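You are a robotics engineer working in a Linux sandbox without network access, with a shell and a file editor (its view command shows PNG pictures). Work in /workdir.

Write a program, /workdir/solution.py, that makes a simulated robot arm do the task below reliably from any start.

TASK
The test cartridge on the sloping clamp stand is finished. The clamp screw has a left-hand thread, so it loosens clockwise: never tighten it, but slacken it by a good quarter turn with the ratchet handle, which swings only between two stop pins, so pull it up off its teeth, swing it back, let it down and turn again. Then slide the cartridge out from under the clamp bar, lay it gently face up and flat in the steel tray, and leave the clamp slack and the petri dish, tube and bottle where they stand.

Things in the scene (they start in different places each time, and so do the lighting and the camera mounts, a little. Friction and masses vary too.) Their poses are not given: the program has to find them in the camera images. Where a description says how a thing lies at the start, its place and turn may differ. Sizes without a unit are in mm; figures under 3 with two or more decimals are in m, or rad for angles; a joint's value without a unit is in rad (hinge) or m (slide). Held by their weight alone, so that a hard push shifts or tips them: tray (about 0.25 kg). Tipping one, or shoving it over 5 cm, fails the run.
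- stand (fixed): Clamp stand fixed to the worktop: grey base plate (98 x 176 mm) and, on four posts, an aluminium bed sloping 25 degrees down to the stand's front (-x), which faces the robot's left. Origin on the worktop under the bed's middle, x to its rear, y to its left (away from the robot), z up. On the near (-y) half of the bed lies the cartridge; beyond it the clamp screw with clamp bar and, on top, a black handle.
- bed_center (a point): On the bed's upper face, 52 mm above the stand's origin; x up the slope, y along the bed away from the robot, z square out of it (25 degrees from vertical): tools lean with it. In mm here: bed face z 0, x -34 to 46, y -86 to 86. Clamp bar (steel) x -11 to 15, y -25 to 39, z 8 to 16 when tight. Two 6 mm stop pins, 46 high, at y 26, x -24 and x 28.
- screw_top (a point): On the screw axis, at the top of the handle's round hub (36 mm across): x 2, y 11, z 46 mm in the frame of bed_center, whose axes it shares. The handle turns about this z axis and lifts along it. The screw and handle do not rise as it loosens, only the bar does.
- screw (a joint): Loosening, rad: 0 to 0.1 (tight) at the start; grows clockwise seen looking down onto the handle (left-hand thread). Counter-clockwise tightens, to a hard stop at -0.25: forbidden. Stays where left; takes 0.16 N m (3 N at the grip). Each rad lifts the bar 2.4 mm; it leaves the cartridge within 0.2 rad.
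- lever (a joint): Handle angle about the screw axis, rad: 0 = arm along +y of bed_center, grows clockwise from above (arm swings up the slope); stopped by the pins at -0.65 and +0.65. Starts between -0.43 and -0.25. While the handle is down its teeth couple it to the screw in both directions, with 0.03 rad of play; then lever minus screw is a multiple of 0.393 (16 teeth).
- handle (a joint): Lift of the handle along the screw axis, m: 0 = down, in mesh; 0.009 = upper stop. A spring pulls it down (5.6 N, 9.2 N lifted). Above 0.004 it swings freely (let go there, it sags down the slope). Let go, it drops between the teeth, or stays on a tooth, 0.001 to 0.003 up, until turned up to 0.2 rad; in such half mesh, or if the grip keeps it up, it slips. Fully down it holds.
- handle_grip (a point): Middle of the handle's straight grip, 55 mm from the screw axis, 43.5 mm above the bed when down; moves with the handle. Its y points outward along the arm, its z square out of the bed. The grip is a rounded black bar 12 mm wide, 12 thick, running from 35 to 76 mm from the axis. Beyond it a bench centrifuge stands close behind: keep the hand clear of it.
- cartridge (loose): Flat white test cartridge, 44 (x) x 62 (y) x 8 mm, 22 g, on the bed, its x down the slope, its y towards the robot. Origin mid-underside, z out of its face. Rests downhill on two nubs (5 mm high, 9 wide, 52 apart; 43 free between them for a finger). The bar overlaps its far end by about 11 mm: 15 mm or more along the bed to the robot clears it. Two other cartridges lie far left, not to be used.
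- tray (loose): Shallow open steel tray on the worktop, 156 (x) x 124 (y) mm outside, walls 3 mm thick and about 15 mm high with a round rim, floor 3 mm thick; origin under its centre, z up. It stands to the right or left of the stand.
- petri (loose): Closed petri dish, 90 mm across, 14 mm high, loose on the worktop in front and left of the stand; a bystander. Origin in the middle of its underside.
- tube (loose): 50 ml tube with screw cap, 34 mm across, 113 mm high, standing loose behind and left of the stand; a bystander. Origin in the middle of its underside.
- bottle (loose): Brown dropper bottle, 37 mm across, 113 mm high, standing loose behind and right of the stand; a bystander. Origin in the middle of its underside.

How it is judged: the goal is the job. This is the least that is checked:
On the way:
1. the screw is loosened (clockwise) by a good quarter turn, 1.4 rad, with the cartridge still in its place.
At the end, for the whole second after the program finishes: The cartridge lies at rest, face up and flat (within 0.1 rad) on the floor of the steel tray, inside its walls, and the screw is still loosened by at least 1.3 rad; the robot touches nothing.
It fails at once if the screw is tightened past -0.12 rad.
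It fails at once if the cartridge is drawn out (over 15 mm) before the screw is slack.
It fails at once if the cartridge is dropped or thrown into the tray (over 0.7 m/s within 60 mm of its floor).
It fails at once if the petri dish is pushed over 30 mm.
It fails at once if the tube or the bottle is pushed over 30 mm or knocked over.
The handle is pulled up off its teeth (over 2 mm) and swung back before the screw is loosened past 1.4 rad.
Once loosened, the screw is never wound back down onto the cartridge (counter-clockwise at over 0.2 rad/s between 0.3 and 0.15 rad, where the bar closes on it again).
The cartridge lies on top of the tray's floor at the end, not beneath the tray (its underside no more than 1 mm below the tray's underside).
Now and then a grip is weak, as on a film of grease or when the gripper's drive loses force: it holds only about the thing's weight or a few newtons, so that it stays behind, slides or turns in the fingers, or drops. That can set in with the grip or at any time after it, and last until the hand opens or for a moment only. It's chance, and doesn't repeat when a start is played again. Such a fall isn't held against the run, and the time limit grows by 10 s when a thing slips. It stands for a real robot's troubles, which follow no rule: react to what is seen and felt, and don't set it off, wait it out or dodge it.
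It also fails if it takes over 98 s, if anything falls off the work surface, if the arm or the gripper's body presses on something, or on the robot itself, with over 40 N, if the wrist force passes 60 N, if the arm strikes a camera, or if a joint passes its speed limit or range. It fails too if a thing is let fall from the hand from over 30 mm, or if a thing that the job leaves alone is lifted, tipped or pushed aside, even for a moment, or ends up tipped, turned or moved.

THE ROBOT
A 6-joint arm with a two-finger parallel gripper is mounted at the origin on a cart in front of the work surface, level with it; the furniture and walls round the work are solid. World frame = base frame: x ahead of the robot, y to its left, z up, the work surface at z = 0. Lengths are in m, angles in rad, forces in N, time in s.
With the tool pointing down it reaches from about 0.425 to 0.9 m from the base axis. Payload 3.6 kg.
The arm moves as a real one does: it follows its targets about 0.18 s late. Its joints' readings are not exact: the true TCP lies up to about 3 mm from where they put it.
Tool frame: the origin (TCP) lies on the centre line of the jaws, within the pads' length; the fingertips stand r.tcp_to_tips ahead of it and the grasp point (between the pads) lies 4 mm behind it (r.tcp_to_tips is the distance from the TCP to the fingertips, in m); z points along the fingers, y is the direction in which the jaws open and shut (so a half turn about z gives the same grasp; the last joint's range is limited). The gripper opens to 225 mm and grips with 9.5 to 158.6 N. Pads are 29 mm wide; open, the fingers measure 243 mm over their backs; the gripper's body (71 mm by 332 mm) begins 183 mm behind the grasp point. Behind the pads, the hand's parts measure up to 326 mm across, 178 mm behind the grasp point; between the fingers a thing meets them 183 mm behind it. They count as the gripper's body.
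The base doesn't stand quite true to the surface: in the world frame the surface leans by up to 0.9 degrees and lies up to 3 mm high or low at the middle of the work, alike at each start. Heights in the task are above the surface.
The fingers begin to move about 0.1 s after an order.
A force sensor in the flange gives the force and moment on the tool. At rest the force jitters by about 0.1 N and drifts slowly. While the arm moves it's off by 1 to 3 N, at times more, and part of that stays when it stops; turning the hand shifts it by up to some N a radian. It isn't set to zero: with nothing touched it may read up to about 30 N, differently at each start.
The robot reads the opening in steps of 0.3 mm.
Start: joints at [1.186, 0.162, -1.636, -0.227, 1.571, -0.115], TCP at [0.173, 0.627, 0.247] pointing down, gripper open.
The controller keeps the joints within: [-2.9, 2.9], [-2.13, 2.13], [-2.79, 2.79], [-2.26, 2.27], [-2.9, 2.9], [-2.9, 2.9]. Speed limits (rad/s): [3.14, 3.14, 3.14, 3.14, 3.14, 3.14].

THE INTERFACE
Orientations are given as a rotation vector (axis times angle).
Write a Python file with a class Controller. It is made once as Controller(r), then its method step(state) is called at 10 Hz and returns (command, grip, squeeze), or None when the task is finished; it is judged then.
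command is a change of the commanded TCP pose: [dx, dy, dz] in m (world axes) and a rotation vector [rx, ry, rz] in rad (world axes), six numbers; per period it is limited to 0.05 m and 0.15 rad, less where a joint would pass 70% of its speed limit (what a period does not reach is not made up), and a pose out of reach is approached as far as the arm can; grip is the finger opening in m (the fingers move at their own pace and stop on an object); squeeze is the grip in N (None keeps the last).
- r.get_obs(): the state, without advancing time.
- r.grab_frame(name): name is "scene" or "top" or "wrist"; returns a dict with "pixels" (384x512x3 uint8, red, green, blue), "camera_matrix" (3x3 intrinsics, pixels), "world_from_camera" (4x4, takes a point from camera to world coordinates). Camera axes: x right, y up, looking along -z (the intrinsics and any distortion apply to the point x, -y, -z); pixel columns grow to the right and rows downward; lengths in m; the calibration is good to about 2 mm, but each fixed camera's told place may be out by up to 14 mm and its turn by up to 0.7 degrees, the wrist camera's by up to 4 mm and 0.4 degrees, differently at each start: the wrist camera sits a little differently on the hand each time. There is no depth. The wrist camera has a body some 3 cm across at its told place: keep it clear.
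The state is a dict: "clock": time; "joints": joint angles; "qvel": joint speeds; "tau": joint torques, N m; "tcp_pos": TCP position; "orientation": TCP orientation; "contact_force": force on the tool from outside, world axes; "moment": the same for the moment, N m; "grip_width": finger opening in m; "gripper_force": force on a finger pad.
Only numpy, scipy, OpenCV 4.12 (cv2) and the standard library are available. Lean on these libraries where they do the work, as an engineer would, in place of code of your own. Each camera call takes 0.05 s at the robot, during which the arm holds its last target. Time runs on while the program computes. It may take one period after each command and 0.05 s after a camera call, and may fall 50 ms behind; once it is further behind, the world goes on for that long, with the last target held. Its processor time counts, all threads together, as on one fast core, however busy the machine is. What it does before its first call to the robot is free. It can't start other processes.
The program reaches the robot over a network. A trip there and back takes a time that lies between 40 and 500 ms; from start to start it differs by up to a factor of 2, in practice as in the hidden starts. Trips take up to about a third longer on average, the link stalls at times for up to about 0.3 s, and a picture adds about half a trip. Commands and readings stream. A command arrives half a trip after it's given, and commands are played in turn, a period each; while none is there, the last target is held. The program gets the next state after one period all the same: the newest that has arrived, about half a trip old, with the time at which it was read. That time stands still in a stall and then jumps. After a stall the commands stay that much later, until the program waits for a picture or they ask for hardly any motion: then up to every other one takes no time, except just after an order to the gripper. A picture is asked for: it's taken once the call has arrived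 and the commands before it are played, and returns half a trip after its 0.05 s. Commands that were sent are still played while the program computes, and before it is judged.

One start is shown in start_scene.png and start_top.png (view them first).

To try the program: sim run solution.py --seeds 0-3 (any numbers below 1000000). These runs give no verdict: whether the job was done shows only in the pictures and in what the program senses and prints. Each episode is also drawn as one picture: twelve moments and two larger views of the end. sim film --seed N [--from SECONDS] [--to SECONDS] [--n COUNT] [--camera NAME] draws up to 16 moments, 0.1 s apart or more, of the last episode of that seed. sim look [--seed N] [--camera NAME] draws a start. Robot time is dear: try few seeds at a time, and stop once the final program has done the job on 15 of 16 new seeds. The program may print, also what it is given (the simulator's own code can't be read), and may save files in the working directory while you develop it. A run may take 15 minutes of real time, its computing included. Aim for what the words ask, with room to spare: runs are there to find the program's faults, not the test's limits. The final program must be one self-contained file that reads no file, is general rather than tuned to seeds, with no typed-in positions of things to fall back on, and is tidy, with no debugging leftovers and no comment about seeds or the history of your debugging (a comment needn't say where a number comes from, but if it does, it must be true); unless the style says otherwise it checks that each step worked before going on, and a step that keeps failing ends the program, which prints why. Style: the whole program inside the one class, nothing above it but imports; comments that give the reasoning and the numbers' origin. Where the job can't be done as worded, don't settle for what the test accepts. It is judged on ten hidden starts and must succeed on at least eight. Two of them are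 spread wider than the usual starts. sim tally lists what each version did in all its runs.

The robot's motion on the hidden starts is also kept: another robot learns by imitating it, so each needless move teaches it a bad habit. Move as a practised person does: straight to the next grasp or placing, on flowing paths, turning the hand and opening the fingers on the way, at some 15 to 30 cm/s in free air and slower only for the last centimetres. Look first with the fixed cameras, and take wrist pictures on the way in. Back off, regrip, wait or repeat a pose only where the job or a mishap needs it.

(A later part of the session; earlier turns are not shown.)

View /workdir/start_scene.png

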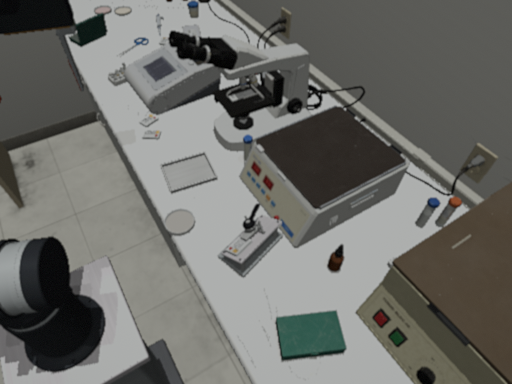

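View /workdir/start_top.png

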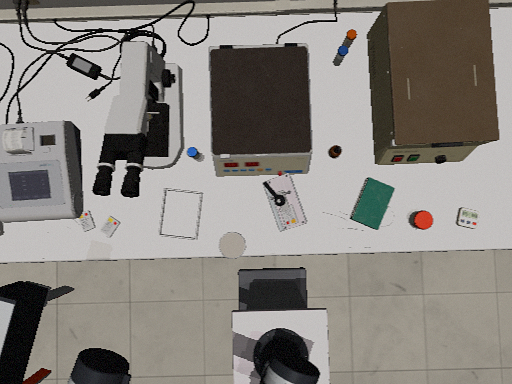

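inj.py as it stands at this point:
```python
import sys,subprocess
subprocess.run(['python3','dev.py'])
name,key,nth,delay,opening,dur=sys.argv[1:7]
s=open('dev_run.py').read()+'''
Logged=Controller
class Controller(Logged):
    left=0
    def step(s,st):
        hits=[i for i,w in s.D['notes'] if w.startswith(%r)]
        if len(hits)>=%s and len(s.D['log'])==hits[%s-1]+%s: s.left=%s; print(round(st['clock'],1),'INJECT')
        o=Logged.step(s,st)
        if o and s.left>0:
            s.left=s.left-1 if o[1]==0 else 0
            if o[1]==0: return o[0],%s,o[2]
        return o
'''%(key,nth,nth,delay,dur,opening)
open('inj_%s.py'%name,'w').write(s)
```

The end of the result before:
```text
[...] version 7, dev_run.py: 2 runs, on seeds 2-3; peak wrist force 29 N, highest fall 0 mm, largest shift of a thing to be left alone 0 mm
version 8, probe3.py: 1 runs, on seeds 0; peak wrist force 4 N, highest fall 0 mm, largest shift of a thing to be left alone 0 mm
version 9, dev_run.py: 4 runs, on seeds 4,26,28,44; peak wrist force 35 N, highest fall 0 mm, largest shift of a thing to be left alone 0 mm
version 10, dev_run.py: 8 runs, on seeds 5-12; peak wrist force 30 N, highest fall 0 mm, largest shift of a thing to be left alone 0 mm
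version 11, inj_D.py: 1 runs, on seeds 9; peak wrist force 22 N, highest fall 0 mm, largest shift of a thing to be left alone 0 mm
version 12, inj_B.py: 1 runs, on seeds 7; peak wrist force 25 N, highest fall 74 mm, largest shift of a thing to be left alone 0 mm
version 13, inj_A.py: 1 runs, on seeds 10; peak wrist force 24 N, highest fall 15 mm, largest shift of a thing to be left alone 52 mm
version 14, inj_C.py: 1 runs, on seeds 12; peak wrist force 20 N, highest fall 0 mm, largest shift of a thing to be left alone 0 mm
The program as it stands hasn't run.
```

```bash
cd /workdir && sed -n 520,910p solution.py
```

```bash
cd /workdir && cat t7.py
```

```text
        """Where the hand is: its angle about the screw and its height over the bed."""
        x, y, z = self.apply(np.linalg.inv(self.bed), self.state["tcp_pos"]) - self.AXIS
        return np.arctan2(x, y), z

    def swing(self, levers, lifts=(0, 0)):
        return [(self.on_handle(*at), 0.04) for at in np.linspace(*zip(levers, lifts), 16)[1:]]

    def slacken(self, lever):
        """Works the ratchet until the screw is loose by over a quarter turn. In mesh, the screw's
        angle is the lever's plus a whole number of teeth, and at the start that number is one."""
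        self.handle_lean = np.eye(4)
        self.handle_lean = self.within_reach(self.on_handle(lever))
        self.opening = 0.03
        lever += 0.01       # any error had better nudge the handle clockwise
        yield from self.move([(self.on_handle(lever, 0.03), 0.15), (self.on_handle(lever), 0.08)])
        levers, pushes, axial = yield from self.stroke(lever)
        drive = np.median(pushes[levers > 0.3])
        if drive < 0.4:
            raise self.Failed("the handle turns without driving the screw")
        teeth, unloaded = 1, np.median(axial[:5])       # read before the fingers met the handle
        for _ in range(6):
            swung, lever = yield from self.swing_back(unloaded)
            levers, pushes, _ = yield from self.stroke(lever)
            # Only the unbroken run of driving force at the stroke's end has turned the screw.
            caught = max([lever, *levers[pushes < 0.4 * drive]])
            teeth += min(int(swung / self.TOOTH), int((self.STROKE_END - caught) / self.TOOTH + 0.4))
            self.note("teeth %d swung %.2f caught %.2f drive %.1f" % (teeth, swung, caught, drive))
            if levers[-1] + teeth * self.TOOTH - self.PLAY > 1.6:
                return
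        raise self.Failed("the handle keeps slipping, in the fingers or over its teeth")

    def stroke(self, lever):
        """Pushes the handle clockwise to near its stop. The fingers leave it 3.5 mm of room: that
        way its spring can seat it fully, and the arm's errors put no load on it. Returns, along
        the way, the lever's angle, the force on the pads and the force along the screw."""
        self.opening = 0.0155
        self.note("stroke")
        record, before = [], self.state["contact_force"]

        def take_reading():
            lag = max(self.state["grip_width"] - 0.012, 0) / 2 / 0.053
            record.append((self.handle_reading()[0] - lag, self.state["gripper_force"],
                           self.state["contact_force"] @ self.bed[:3, 2]))
            if np.linalg.norm(self.state["contact_force"] - before) > 45:
                raise self.Failed("the handle is blocked")

        def at_end():
            take_reading()
            return self.handle_reading()[0] > self.STROKE_END - 0.04

        yield from self.move(self.swing((lever, self.STROKE_END)), take_reading)
        if not (yield from self.wait(at_end)):
            raise self.Failed("the handle does not reach the end of its stroke")
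        return np.transpose(record)

    def swing_back(self, unloaded):
        """Lifts the handle, swings it back by two teeth and lets it down. `unloaded` is the force
        read along the screw with nothing held. Returns the angle through which the handle was
        surely off its teeth, and the lever's angle."""
        width = yield from self.close(self.HANDLE_SQUEEZE)
        if not 0.010 < width < 0.016:
            raise self.Failed("the handle is not between the fingers")
        self.note("closed")
        seated = self.handle_reading()[1]
        # The spring pulls with 7 to 9 N once the teeth are clear; a weak grip holds a few N.
        spring = lambda: unloaded - self.state["contact_force"] @ self.bed[:3, 2]
        risen = lambda: self.handle_reading()[1] > seated + 0.0055
        # Under load, friction in its joints leaves the arm some 2.5 mm short; as the swing
        # begins it makes that up, so the height is then eased to 7 mm.
        for lift in (0.0095, 0.0115, 0.0135):
            yield from self.move([(self.on_handle(self.STROKE_END, lift), 0.04)])
            if (yield from self.wait(risen, 1.2)):
                break
        self.note("lifted %.1f" % spring())
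        # Swung too little, the teeth land on the flank that they ride over; swung up to 0.2 rad
        # too far, they drop in as the next stroke begins.
        back = self.STROKE_END - 2 * self.TOOTH - 0.13
        off_teeth, doubts = self.STROKE_END, set()

        def dropped():
            nonlocal off_teeth
            if spring() < 4.5:
                doubts.add(self.state["clock"])
            else:
                doubts.clear()
                off_teeth = self.handle_reading()[0]
            return len(doubts) > 1

        if risen() and spring() > 5.5 and (yield from self.move(
                self.swing((self.STROKE_END, back), (lift, 0.007)), dropped)):
            # The last readings come too late to act on; the next stroke shows what was gained.
            self.note("back")
            yield from self.move([(self.on_handle(back), 0.04)])
            return self.STROKE_END - back, back
        print("The handle slipped in the fingers; taking hold again.")
        yield from self.release(0.024)
        yield from self.wait(lambda: np.abs(self.state["qvel"][5]) < 0.05)
        lever = min(self.handle_reading()[0], self.STROKE_END)
        yield from self.move([(self.on_handle(lever), 0.04)])
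        return max(self.STROKE_END - off_teeth, 0), lever

    def note(self, what):
        pass

    # ------------------------------------------------------------------ the cartridge

    def grasp(self, lean):
        """The hand in the cartridge's frame, leaning towards its far end, with the lowest corner
        of the fingertips 2 mm above its underside (the pads are 29 mm wide)."""
        tips = self.pose((0, 0, 0.002 + 0.0145 * abs(np.sin(lean))))
        return tips @ self.SQUARE @ self.pose(rotvec=(0, -lean, 0)) @ self.pose((0, 0, -self.r.tcp_to_tips))

    def clearance(self, hands):
        """For many hand poses, the least gap to the eyepieces and to the row of instruments."""
        # Balls that fill the wrist, the camera and the gripper's body: x, y, z, radius.
        balls = np.array([(0, 0, -z, 0.042) for z in (0.32, 0.36, 0.4)]
                         + [(*self.told_mount[:3, 3], 0.025)]
                         + [(0, y, -z, 0.042) for y in np.linspace(-0.135, 0.135, 5) for z in (0.22, 0.27)])
        x, y, z = np.einsum("nij,bj->inb", hands[:, :3, :3], balls[:, :3]) + hands[:, :3, 3].T[..., None]
        # The instruments' fronts line up at least 0.12 m behind the bed's middle.
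        row = (self.bed[0, 3] + 0.12 - x - balls[:, 3])[:, 4:].min(1)
        if self.eyepieces is None:
            return np.full(len(hands), np.inf), row
        # The pair is 115 mm across, and slopes down to the rear.
        front, right, left = self.eyepieces[0] - 0.003, self.eyepieces[1] - 0.003, self.eyepieces[1] + 0.115
        underside = 0.375 - 0.5 * np.maximum(x - front, 0)
        gaps = np.array([front - x, np.maximum(right - y, y - left), 0.9 * (underside - z)])
        return (np.linalg.norm(gaps.clip(0), axis=0) + gaps.max(0).clip(None, 0) - balls[:, 3]).min(1), row

    def plan(self, lying, size, along):
        """Chooses the grasp, and the cartridge's spot and heading in the tray: the least leaning
        and turning that keeps the joints in range and the hand off the instruments. Under the
        eyepieces that means turning the hand round, so that it leans away from them. `lying` is
        where the cartridge is lifted from, `size` its extent across and along the pads, and
        `along` how far from its middle it is to be held. Returns the grasp, the hand's pose at the tray and
        the turn about the vertical on the way there."""
        heading = self.heading(lying @ self.SQUARE)
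        corners = [(side * x, y, 0) for x, y in (size / 2, (size[0] / 2 + 0.014, 0.015 + abs(along)))
                   for side in (-1, 1)]
        spots, costs, turns = [], [], []
        for turn in np.arange(-3.1, 3.15, 0.1):
            flat = self.pose(rotvec=(0, 0, heading + turn - np.pi / 2))
            # Cartridge and opened fingers stay 13 mm inside the walls, for the camera's error.
            extent = np.abs(self.apply(flat, corners) @ self.tray[:3, :3]).max(0)
            room = (self.TRAY_INSIDE - 0.013 - extent[:2]).clip(0)
            for share in [np.array([a, b]) for a in (-1, -0.5, 0, 0.5, 1) for b in (-1, 0, 1)]:
                spots.append(self.shifted(flat, self.apply(self.tray, (*share * room, self.TRAY_FLOOR))))
                costs.append(0.6 * abs(turn) + 0.3 * share @ share)
                turns.append(turn)
        spots, costs, turns, best = np.array(spots), np.array(costs), np.array(turns), (np.inf,)
        for lean in np.arange(-0.3, 0.31, 0.03):
            grasp = self.pose((0, along, 0)) @ self.grasp(lean)
            hands = spots @ grasp
            wound = np.abs(self.arm(hands)[1] - heading - turns)    # the last joint's angle
            at_tray = np.maximum(self.awkwardness(hands), self.awkwardness(self.shifted(hands, (0, 0, 0.03))))
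            cost = costs + 8 * abs(lean) + 100 * (wound > 2.55) + at_tray + self.awkwardness(lying[None] @ grasp)
            if cost.min() < best[0]:
                best = (cost.min(), grasp, hands[cost.argmin()], turns[cost.argmin()])
        return best[1:]

    def awkwardness(self, hands):
        """Penalties for a folded elbow, for less than 20 mm from the eyepieces, and for reaching
        over the instruments."""
        gap, row = self.clearance(hands)
        return 150 * (self.arm(hands)[0] - self.FOLD).clip(0) + 400 * (0.02 - gap).clip(0) + 40 * (-row).clip(0)

    def flight(self, start, end, turn):
        """Legs of a flight that turns by `turn` about the vertical. It runs as low as the stand
        and the bottles allow, so that a slip is only a short fall. It is straight and turns
        evenly, unless a bow, another timing or a spell upright makes it less awkward."""
        share = np.linspace(0, 1, 17)
        # High spots: the bed's upper edge, the pins, the hub, the handle's end; the bottles' tops.
        tops = self.apply(self.bed, [(0.046, y, 0) for y in np.linspace(-0.086, 0.086, 7)] + [
            (-0.024, 0.026, 0.046), (0.028, 0.026, 0.046), self.HUB, (0.043, 0.075, 0.05)])
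        tops = np.vstack([tops] + [(*p[:2], self.tray[2, 3] + 0.113) for p in self.bottles])
        radii = np.where(np.arange(len(tops)) < 11, 0.05, 0.07)
        first, last = Rotation.from_matrix([start[:3, :3], (self.pose(rotvec=(0, 0, -turn)) @ end)[:3, :3]])
        upright = Rotation.from_euler("xz", (np.pi, self.heading(start)))
        tilts = [Slerp([0, 0.7, 1], Rotation.concatenate([first, last, last]))(share)] + [
            Slerp([0, 0.3, a, a + 0.3, 1], Rotation.concatenate([first, upright, upright, last, last]))(share)
            for a in (0.35, 0.6)]
        best = (np.inf,)
        for bow in (0, 0.03, -0.03, -0.06):
            points = np.linspace(start[:3, 3], end[:3, 3], len(share))
            points[:, 0] += bow * np.sin(np.pi * share)
            near = np.linalg.norm(points[:, None, :2] - tops[:, :2], axis=2) < radii
            need = np.where(near, tops[:, 2] + 0.038, min(start[2, 3], end[2, 3])).max(1)
            need[0], need[-1] = start[2, 3], end[2, 3]
            points[:, 2] = (need - 0.45 * np.linalg.norm(points[:, None, :2] - points[:, :2], axis=2)).max(1)
            for i, tilt in enumerate(tilts):
                for j, window in enumerate(((0, 0.8), (0, 0.55), (0.25, 0.75), (0.3, 1), (0, 0.35))):
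                    done = np.interp(share, window, (0, 1))
                    hands = np.tile(np.eye(4), (len(share), 1, 1))
                    hands[:, :3, :3] = (Rotation.from_rotvec(np.outer(done, (0, 0, turn))) * tilt).as_matrix()
                    hands[:, :3, 3] = points
                    cost = self.awkwardness(hands[1:-1]).max() + 12 * abs(bow) + 0.1 * (i + j)
                    if cost < best[0]:
                        best = (cost, hands)
        return [(T, 0.22) for T in best[1][1:]] + [(end, 0.15)]

    def on_bed(self, cartridge):
        x, y, z = self.apply(np.linalg.inv(self.bed), cartridge[:3, 3])
        return abs(z) < 0.006 and -0.034 < x < 0.046 and -0.09 < y < 0

    def pick(self, cartridge, size, along, approach):
        """Grasps the cartridge after the `approach` legs and carries it to just over the tray's
        floor. Returns the hand's pose for laying it down, or None if it is not in the hand."""
        if self.on_bed(cartridge):
            # The hand closes 1 mm uphill, so as not to press the cartridge against
            # the nubs. The way out: up, within the 4 mm that the bar has risen; uphill, so that
            # the finger clears the nub; and along the bed to 27 mm from the seat, clear of the bar.
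            x, y, _ = self.apply(np.linalg.inv(self.bed), cartridge[:3, 3]) - self.SEAT
            uphill, out = max(0.012 - x, 0.001), min(-0.027 - y, 0)
            way = [((0.001, 0, 0), 0.04), ((0.001, 0, 0.0025), 0.01), ((uphill, out / 8, 0.0025), 0.035),
                   ((uphill, out, 0.0025), 0.05), ((uphill - 0.003, out - 0.003, 0.035), 0.1)]
            way = [(self.shifted(cartridge, self.bed[:3, :3] @ to), speed) for to, speed in way]
        else:
            way = [(cartridge, 0.03), (self.shifted(cartridge, (0, 0, 0.035)), 0.1)]
        grasp, place, turn = self.plan(way[-2][0], size, along)
        self.note("plan lean %.2f turn %.1f" % (np.arcsin(-grasp[1, 2]), turn))
        grip, *way_out = [(T @ grasp, speed) for T, speed in way]
        above = lambda height: self.shifted(grip[0], height * cartridge[:3, 2])
        self.opening = opening = size[0] + 0.01
        if approach:
            approach = approach + [(above(0.055), 0.2)]
        else:
            approach = [(above(0.025), 0.1)]
        yield from self.move(approach + [(above(0.012), 0.12), grip])
        yield from self.wait(self.arrived, 1.5)
        self.note("at cartridge")
        yield from self.close(self.CARTRIDGE_SQUEEZE)
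        self.note("closed")
        lost = lambda: abs(self.state["grip_width"] - size[0]) > 0.006
        if lost():
            yield from self.release(max(opening, self.state["grip_width"] + 0.006))
            yield from self.move([(above(0.035), 0.1)])
            return None
        legs = way_out + self.flight(way_out[-1][0], self.shifted(place, (0, 0, 0.03)), turn)
        legs += [(self.shifted(place, (0, 0, 0.015)), 0.12), (self.shifted(place, (0, 0, 0.004)), 0.07)]
        return place if (yield from self.move(legs, lost)) else None

    def lay_down(self, place):
        """Lowers the cartridge until it touches the tray's floor, and lets go. The pads would
        give for 3 mm before the fingertips touch, which covers the readings' delay."""
        self.note("over tray")
        forces, width = [self.state["contact_force"][2]], self.state["grip_width"]

        def touched():
            forces.append(self.state["contact_force"][2])
            return forces[-1] > np.median(forces) + 3.5 or self.state["grip_width"] < width - 0.006

        yield from self.move([(self.shifted(place, (0, 0, -0.001)), 0.005),
                              (self.shifted(place, (0, 0, -0.006)), 0.003)], touched)
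        self.note("touched %s" % (self.state["tcp_pos"] - place[:3, 3]))
        # The commands have run ahead of the reading: take the excess back.
        excess = np.clip(self.state["tcp_pos"][2] - self.target[2, 3], 0, 0.003)
        yield self.command(self.shifted(self.target, (0, 0, excess)))
        yield from self.release(width + 0.01)
        yield from self.move([(self.shifted(place, (0, 0, 0.03)), 0.1)])

    def in_tray(self, cartridge):
        """Whether it lies on the tray's floor, inside the walls."""
        corners = self.apply(np.linalg.inv(self.tray) @ cartridge,
                             [(x, y, 0) for x in (-0.022, 0.022) for y in (-0.031, 0.031)])
        return np.all(np.abs(corners[:, :2]) < self.TRAY_INSIDE + 0.002) and corners[:, 2].max() < 0.008

    def transfer(self):
        """Takes the cartridge to the tray, picking it up again wherever it slips out."""
        self.opening = 0.03
        yield self.command(self.target)
        cartridge = self.cartridge
        approach = [(self.shifted(self.target, 0.035 * self.bed[:3, 2]), 0.12)]
        for _ in range(4):
            place = yield from self.pick(*self.choose_hold(cartridge), approach)
            if place is not None:
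                yield from self.lay_down(place)
                floor = self.tray @ self.pose((0, 0, self.TRAY_FLOOR))
                found = self.find_cartridges(self.wrist_picture(), floor, (0.09, 0.08))
                self.note("end %s" % [(np.linalg.inv(self.tray) @ T)[:3, 3] for T in found])
                if found and self.in_tray(found[0]):
                    return
            print("The cartridge is neither in the hand nor in its place in the tray; looking for it.")
            cartridge = yield from self.search()
            if self.in_tray(cartridge):
                return
            approach = []
        raise self.Failed("the cartridge keeps slipping out of the fingers")

    # ------------------------------------------------------------------ after a slip

    def find_dish(self):
        """The petri dish's centre: where the top picture's edges best follow a 90 mm ring."""
        cell = 0.002
        image, points = self.flatten(self.top, self.pose((*self.bed[:2, 3] + (-0.05, 0.18), 0.012)),
                                     (0.18, 0.22), cell)
        smooth = cv2.GaussianBlur(np.log(image + 10), (0, 0), 1.0)
        gy, gx = np.gradient(smooth, axis=(0, 1))
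        # Doubling the angles makes light-to-dark and dark-to-light edges count alike.
        edges = ((gx + 1j * gy) ** 2).sum(2)
        edges /= np.abs(edges) + 1e-4
        x, y = np.meshgrid(*[np.arange(-26, 27) * cell] * 2)
        ring = (np.abs(np.hypot(x, y) - 0.045) < 0.003) * np.exp(2j * np.arctan2(y, x))
        score = cv2.filter2D(edges.real, -1, ring.real) + cv2.filter2D(edges.imag, -1, ring.imag)
        return points[25:-25, 25:-25].reshape(-1, 3)[score[25:-25, 25:-25].argmax()] + self.top_error

    def choose_hold(self, cartridge):
        """Where to hold the cartridge: across its width, between the nubs, if it is on the bed,
        and elsewhere by the sides that leave the fingers most room from the stand, the tray's
        walls and the dish. Returns its pose, turned so that the jaws close along x and y points
        away from the robot, its size in those axes, and the hold's distance along y."""
        if self.on_bed(cartridge):
            if cartridge[:3, 1] @ self.bed[:3, 1] < 0.9:
                raise self.Failed("the cartridge lies askew on the bed")
            y = self.apply(np.linalg.inv(self.bed), cartridge[:3, 3])[1]
            return cartridge, self.SIZE, np.clip(self.SEAT[1] - y, -0.02, 0.02)

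        def outside(T, half, points):
            return (np.abs(self.apply(np.linalg.inv(T), points)[:, :2]) - half).max(1)

        base = self.pose(self.bed[:3, 3], (0, 0, self.heading(self.bed @ self.SQUARE) - np.pi / 2))
        on_dish = cartridge[2, 3] > self.worktop(cartridge[:3, 3]) + 0.01
        options = []
        for quarter in range(4):
            T, size = cartridge @ self.pose(rotvec=(0, 0, quarter * np.pi / 2)), np.roll(self.SIZE, quarter)
            for along in np.linspace(-1, 1, 5) * (size[1] / 2 - 0.008) if T[0, 1] >= 0 else ():
                fingers = self.apply(T, [(side * (size[0] / 2 + x), along + y, 0) for side in (-1, 1)
                                         for x in (0.001, 0.005, 0.01, 0.014) for y in np.linspace(-0.015, 0.015, 7)])
                room = min(outside(base, (0.049, 0.088), fingers).min(),
                           np.abs(outside(self.tray, self.TRAY_INSIDE + 0.0015, fingers)).min() - 0.002,
                           np.linalg.norm((fingers - self.dish)[:, :2], axis=1).min() - 0.046 + on_dish)
                if room > 0.002:
                    options.append((min(room, 0.012) + 0.003 * T[0, 1] - 0.1 * abs(along), T, size, along))
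        if not options:
            raise self.Failed("the fingers have no room beside the cartridge where it fell")
        return max(options, key=lambda option: option[0])[1:]

    def spot_cartridge(self, frame, near):
        """The cartridge as a wrist picture shows it: on the bed, or lying level near `near` on
        the dish or the worktop. The spare cartridges, seen in the first picture, do not count."""
        for T in self.find_cartridges(frame, self.bed @ self.pose(self.SEAT), (0.06, 0.08)):
            if self.on_bed(T):
                return T
        lid = self.pose((*self.dish[:2], self.worktop(self.dish) + 0.014))
        for T in self.find_cartridges(frame, lid, (0.08, 0.08)):
            if np.linalg.norm((T - lid)[:2, 3]) < 0.045:
                return T
        level = self.pose((*near[:2], self.worktop(near)))
        spares = self.find_cartridges(self.first_view, level, (0.3, 0.3))
        for T in self.find_cartridges(frame, level, (0.22, 0.25)):
            if all(np.linalg.norm((T - spare)[:3, 3]) > 0.03 for spare in spares):
                return self.shifted(T, (0, 0, self.worktop(T[:3, 3]) - T[2, 3]))
        raise self.Failed("the cartridge is not to be seen face up near where it slipped")

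    def search(self):
        """Looks for the cartridge from above the spot where it was missed and then, unless it is
        in the tray, from 40 mm over it. Returns its pose."""
        near = self.state["tcp_pos"]
        # High enough to pass over the bottles; far enough back to turn clear of the eyepieces.
        view = self.pose((self.target[0, 3] - 0.03, self.target[1, 3], self.worktop(near) + 0.14),
                         (0, 0, -np.pi / 2)) @ self.SQUARE
        turned = np.array([self.pose(rotvec=(0, 0, a)) for a in np.arange(12) * np.pi / 6]) @ self.SQUARE
        while self.clearance(self.shifted(turned, view[:3, 3]))[0].min() < 0.02:
            view[0, 3] -= 0.01
        view = view @ self.within_reach(view)
        back = self.shifted(self.target, (view[0, 3] - self.target[0, 3] + 0.03, 0, 0.01))
        raised = self.shifted(self.target, view[:3, 3] - self.target[:3, 3])
        # The hand must unwind the way it came, for the last joint's range.
        base = self.arm(self.target)[1]
        heading = base + (self.heading(self.target) - base + np.pi) % (2 * np.pi) - np.pi
        half_way = self.pose(view[:3, 3], (0, 0, heading / 2 - np.pi / 2)) @ self.SQUARE
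        legs = [(back, 0.2), (raised, 0.2), (half_way, 0.2), (view, 0.2)]
        for T in self.path(self.target, legs):
            if T[2, 3] > view[2, 3] - 0.01:
                self.opening = 0.14
            yield self.command(T)
        self.dish = self.find_dish()
        yield from self.wait(lambda: self.state["grip_width"] > 0.13)
        rough = self.spot_cartridge(self.wrist_picture(), near)
        if self.in_tray(rough):
            return rough
        lying, size, along = self.choose_hold(rough)
        over = lying @ self.pose((0, 0, 0.04)) @ self.plan(lying, size, along)[0]
        self.opening = size[0] + 0.03
        yield from self.move(self.flight(self.target, over, self.heading(over)))
        yield from self.wait(self.arrived, 1.0)
        close_up = self.wrist_picture()
        start = (self.find_cartridges(close_up, rough, (0.06, 0.06)) + [rough])[0]
        placed, marks = lambda x: start @ self.pose((*x[:2], 0), (0, 0, x[2])), self.cartridge_edges()
        x, _ = self.fit([close_up], lambda x: self.moved(placed(x), marks), [0.005, 0.005, 0.1], (3, 1.5))
        self.note("found %s" % placed(x)[:3, 3])
        return placed(x)
```

```text
import cv2,pickle,glob,numpy as np,time
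from solution import Controller
o,f=pickle.load(open(glob.glob('d/s0*')[0],'rb'));out=[]
for i,bed,*_ in pickle.load(open('d/layouts.pkl','rb')):
    c=Controller.__new__(Controller);c.bed=bed;c.top_error=0;c.top=dict(f['top'],pixels=cv2.imread('d/top_%d.png'%i)[...,::-1])
    t=time.process_time();p=c.find_dish();t=time.process_time()-t;im=c.top['pixels'][...,::-1].copy()
    cv2.circle(im,tuple((c.project(c.top,p)*8).astype(int).tolist()),17*8,(0,0,255),1,cv2.LINE_AA,3);out.append(cv2.resize(im[200:280,180:310],None,fx=1.5,fy=1.5))
print(t);cv2.imwrite('v.png',np.vstack([np.hstack(out[i*10:i*10+10]) for i in range(6)]))
```

```bash
cd /workdir && python3 - <<'E'
s=open('solution.py').read()
old="""        return points[25:-25, 25:-25]"""
new="""        # The dish and its agar are pale, unlike the book and the instruments.
        dark = (self.balanced(image).max(2) < 0.6).astype(float)
        score -= cv2.filter2D(dark, -1, 0.2 * (np.hypot(x, y) < 0.045))
        return points[25:-25, 25:-25]"""
assert old in s
open('solution.py','w').write(s.replace(old,new))
E
python3 t7.py
```

View /workdir/v.png

```text
0.014130608000000322
```

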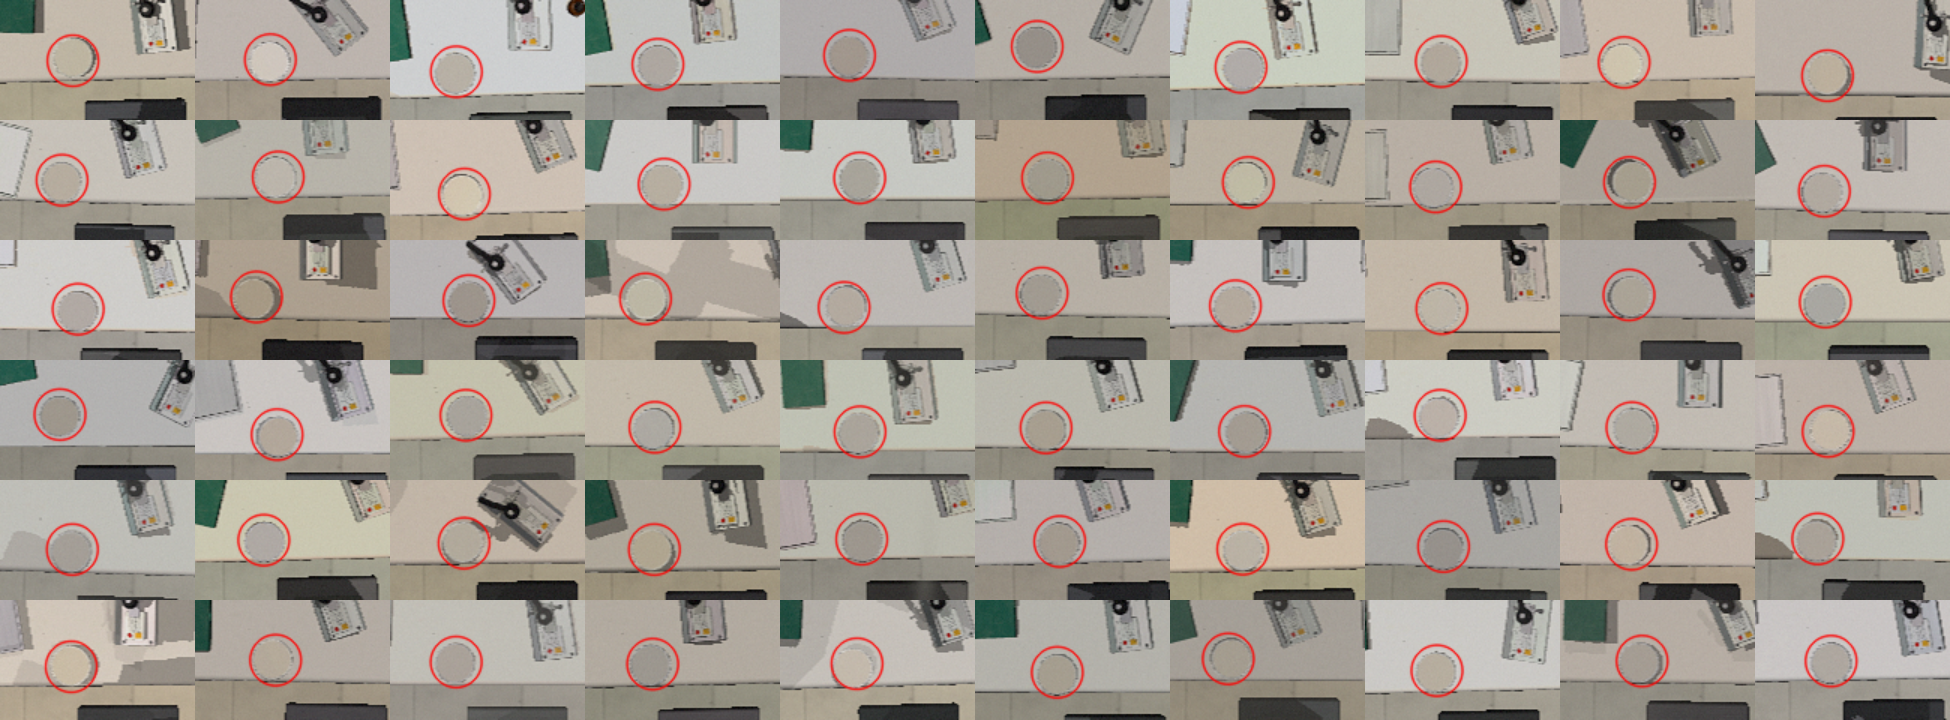

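```bash
cd /workdir && python3 inj.py A closed 2 26 0.047 2; python3 inj.py B closed 2 22 0.047 2; python3 inj.py C closed 2 7 0.046 9
(sim run inj_A.py --seeds 10 > oA 2>&1 &) ; (sim run inj_B.py --seeds 7 > oB 2>&1 &); sim run inj_C.py --seeds 12 > oC 2>&1; sleep 25; tail -n 30 oA oB oC; sim tally | tail -4
```

```text
==> oA <==
seed 10: ran (31.97 s, 0.75 s of it while the program computed)
  peaks (forces smoothed over 0.04 s; joint_speed as a share of its limit): {'wrist_N': 22.6, 'joint_speed': 0.29}
  printed:
    /workdir/d/run_1799221900858.pkl
    stand [ 0.5188 -0.0358  0.0534] yaw 0.047 lever -0.379 [ 0.0028 -0.0463] [1. 1. 1.] mount [ 0.0024  0.0008 -0.0007]
    5.6 stroke
    8.1 closed
    9.0 lifted 8.2
    10.6 back
    11.1 stroke
    13.2 teeth 3 swung 0.92 caught -0.32 drive 1.5
    13.3 plan lean -0.00 turn -0.2
    15.5 at cartridge
    16.0 closed
    18.6 INJECT
    The cartridge is neither in the hand nor in its place in the tray; looking for it.
    24.5 found [0.45121053 0.19678918 0.0026919 ]
    24.5 plan lean -0.00 turn 0.0
    25.7 at cartridge
    26.2 closed
    27.7 over tray
    29.1 touched [0.0005203  0.00032351 0.00057019]
    30.6 end [array([0.00122366, 0.00015076, 0.003     ])]
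seed 10 drawn, picture: /workdir/pics/film_27_10.png
1 run

==> oB <==
seed 7: ran (33.19 s, 0.71 s of it while the program computed)
  peaks (forces smoothed over 0.04 s; joint_speed as a share of its limit): {'wrist_N': 24.77, 'joint_speed': 0.36}
  printed:
    /workdir/d/run_1799221900805.pkl
    stand [ 0.4857 -0.0362  0.0544] yaw -0.417 lever -0.319 [ 0.0028 -0.0432] [1.   0.99 1.  ] mount [ 0.0016 -0.0009 -0.0039]
    5.4 stroke
    7.6 closed
    9.9 lifted 8.1
    11.4 back
    12.0 stroke
    14.2 teeth 3 swung 0.92 caught -0.31 drive 1.5
    14.3 plan lean -0.00 turn 0.0
    16.4 at cartridge
    16.8 closed
    19.0 INJECT
    The cartridge is neither in the hand nor in its place in the tray; looking for it.
    24.5 found [ 0.46715236 -0.13741598  0.00257916]
    24.5 plan lean -0.00 turn 0.1
    27.0 at cartridge
    27.4 closed
    29.1 over tray
    30.5 touched [ 0.00047948 -0.00021879  0.00043579]
    31.8 end [array([-0.01081715, -0.00163947,  0.003     ])]
seed 7 drawn, picture: /workdir/pics/film_28_7.png
1 run

==> oC <==
seed 12: ran (30.07 s, 0.67 s of it while the program computed)
  peaks (forces smoothed over 0.04 s; joint_speed as a share of its limit): {'wrist_N': 21.46, 'joint_speed': 0.31}
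  printed:
    /workdir/d/run_1799221900917.pkl
    stand [0.4856 0.0028 0.054 ] yaw 0.295 lever -0.323 [ 0.0029 -0.0458] [1. 1. 1.] mount [ 0.0001 -0.0012 -0.0059]
    5.3 stroke
    7.6 closed
    8.4 lifted 7.5
    10.0 back
    10.5 stroke
    12.5 teeth 3 swung 0.92 caught -0.33 drive 1.3
    12.6 plan lean -0.00 turn 0.0
    14.8 at cartridge
    15.2 closed
    15.9 INJECT
    The cartridge is neither in the hand nor in its place in the tray; looking for it.
    21.2 found [ 0.4230532  -0.01825161  0.05636924]
    21.2 plan lean -0.00 turn 0.2
    22.4 at cartridge
    22.8 closed
    26.0 over tray
    27.3 touched [0.00054328 0.00071303 0.00097766]
    28.7 end [array([0.00068444, 0.00029292, 0.003     ])]
seed 12 drawn, picture: /workdir/pics/film_29_12.png
1 run
version 15, inj_C.py: 1 runs, on seeds 12; peak wrist force 22 N, highest fall 0 mm, largest shift of a thing to be left alone 0 mm
version 16, inj_A.py: 1 runs, on seeds 10; peak wrist force 23 N, highest fall 15 mm, largest shift of a thing to be left alone 1 mm
version 17, inj_B.py: 1 runs, on seeds 7; peak wrist force 25 N, highest fall 74 mm, largest shift of a thing to be left alone 0 mm
The program as it stands hasn't run.
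```

View /workdir/pics/film_27_10.png

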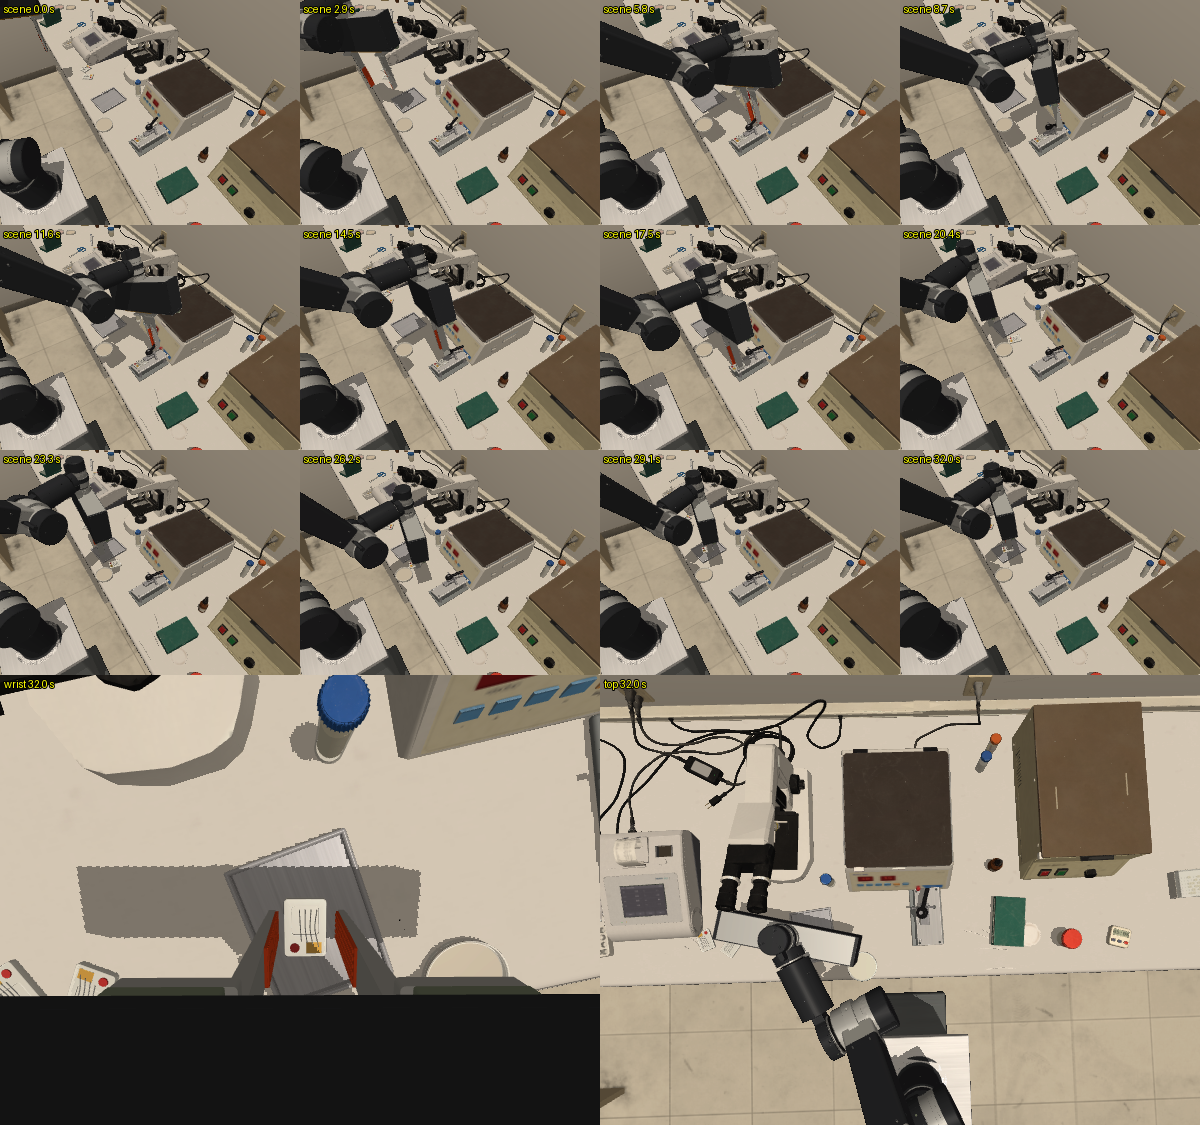

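```bash
cd /workdir && python3 inj.py E closed 2 36 0.047 2; python3 inj.py F closed 2 13 0.047 2; python3 inj.py G "over tray" 1 0 0.047 2;  python3 inj.py G closed 2 34 0.047 2
sim run inj_E.py --seeds 26 > oA 2>&1 & sim run inj_F.py --seeds 13 > oB 2>&1 & sim run inj_G.py --seeds 44 > oC 2>&1; wait; tail -n 30 oA oB oC; sim tally | tail -4
```

```text
==> oA <==
seed 26: ran (38.5 s, 0.93 s of it while the program computed)
  peaks (forces smoothed over 0.04 s; joint_speed as a share of its limit): {'wrist_N': 26.03, 'joint_speed': 0.41}
  printed:
    /workdir/d/run_1799221969900.pkl
    stand [ 0.5073 -0.0335  0.0532] yaw 0.300 lever -0.343 [ 0.0028 -0.0447] [1. 1. 1.] mount [ 0.0002  0.0022 -0.0033]
    6.1 stroke
    8.6 closed
    9.5 lifted 7.8
    11.1 back
    11.6 stroke
    13.6 teeth 3 swung 0.92 caught -0.33 drive 1.2
    13.7 plan lean 0.15 turn 2.7
    15.9 at cartridge
    16.4 closed
    20.0 INJECT
    The cartridge is neither in the hand nor in its place in the tray; looking for it.
    28.0 found [0.47485988 0.17970906 0.00190368]
    28.0 plan lean 0.18 turn 3.1
    29.4 at cartridge
    30.1 closed
    34.4 over tray
    35.4 touched [0.00090812 0.00077601 0.00417665]
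    37.1 end [array([-0.02293198, -0.0001075 ,  0.003     ])]
seed 26 drawn, picture: /workdir/pics/film_32_26.png
1 run

==> oB <==
seed 13: ran (21.62 s, 0.67 s of it while the program computed)
  peaks (forces smoothed over 0.04 s; joint_speed as a share of its limit): {'wrist_N': 27.86, 'joint_speed': 0.28}
  printed:
    /workdir/d/run_1799221969942.pkl
    stand [0.5176 0.042  0.054 ] yaw 0.101 lever -0.313 [ 0.0029 -0.0429] [1.   0.99 1.  ] mount [-0.0018 -0.0007 -0.0048]
    5.5 stroke
    8.0 closed
    9.0 lifted 8.5
    10.6 back
    11.1 stroke
    13.2 teeth 3 swung 0.92 caught -0.34 drive 1.4
    13.3 plan lean -0.00 turn 0.0
    15.5 at cartridge
    16.0 closed
    17.3 INJECT
    The cartridge is neither in the hand nor in its place in the tray; looking for it.
    Giving up: the cartridge is not to be seen face up near where it slipped
seed 13 drawn, picture: /workdir/pics/film_30_13.png
1 run

==> oC <==
seed 44: ran (36.97 s, 1.22 s of it while the program computed)
  peaks (forces smoothed over 0.04 s; joint_speed as a share of its limit): {'wrist_N': 32.21, 'joint_speed': 0.39}
  printed:
    /workdir/d/run_1799221969562.pkl
    stand [0.4569 0.0382 0.0549] yaw 0.886 lever -0.320 [ 0.0027 -0.0433] [1. 1. 1.] mount [ 0.0026 -0.0006 -0.0055]
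    6.1 stroke
    8.7 closed
    9.6 lifted 8.6
    11.2 back
    11.7 stroke
    13.8 teeth 3 swung 0.92 caught -0.35 drive 1.5
    13.9 plan lean 0.27 turn -0.7
    16.2 at cartridge
    16.8 closed
    20.2 INJECT
    20.9 over tray
    21.0 touched [-0.00091801 -0.01226937  0.02301683]
    22.9 end []
    The cartridge is neither in the hand nor in its place in the tray; looking for it.
    28.4 found [0.42331849 0.38309403 0.00374244]
    28.4 plan lean -0.00 turn 0.5
    29.8 at cartridge
    30.3 closed
    31.7 over tray
    33.8 touched [ 0.00041163  0.00037586 -0.00161201]
    35.5 end [array([-0.00177765, -0.00304831,  0.003     ])]
seed 44 drawn, picture: /workdir/pics/film_31_44.png
1 run
version 18, inj_F.py: 1 runs, on seeds 13; peak wrist force 28 N, highest fall 1 mm, largest shift of a thing to be left alone 0 mm
version 19, inj_G.py: 1 runs, on seeds 44; peak wrist force 32 N, highest fall 10 mm, largest shift of a thing to be left alone 0 mm
version 20, inj_E.py: 1 runs, on seeds 26; peak wrist force 26 N, highest fall 22 mm, largest shift of a thing to be left alone 0 mm
The program as it stands hasn't run.
```

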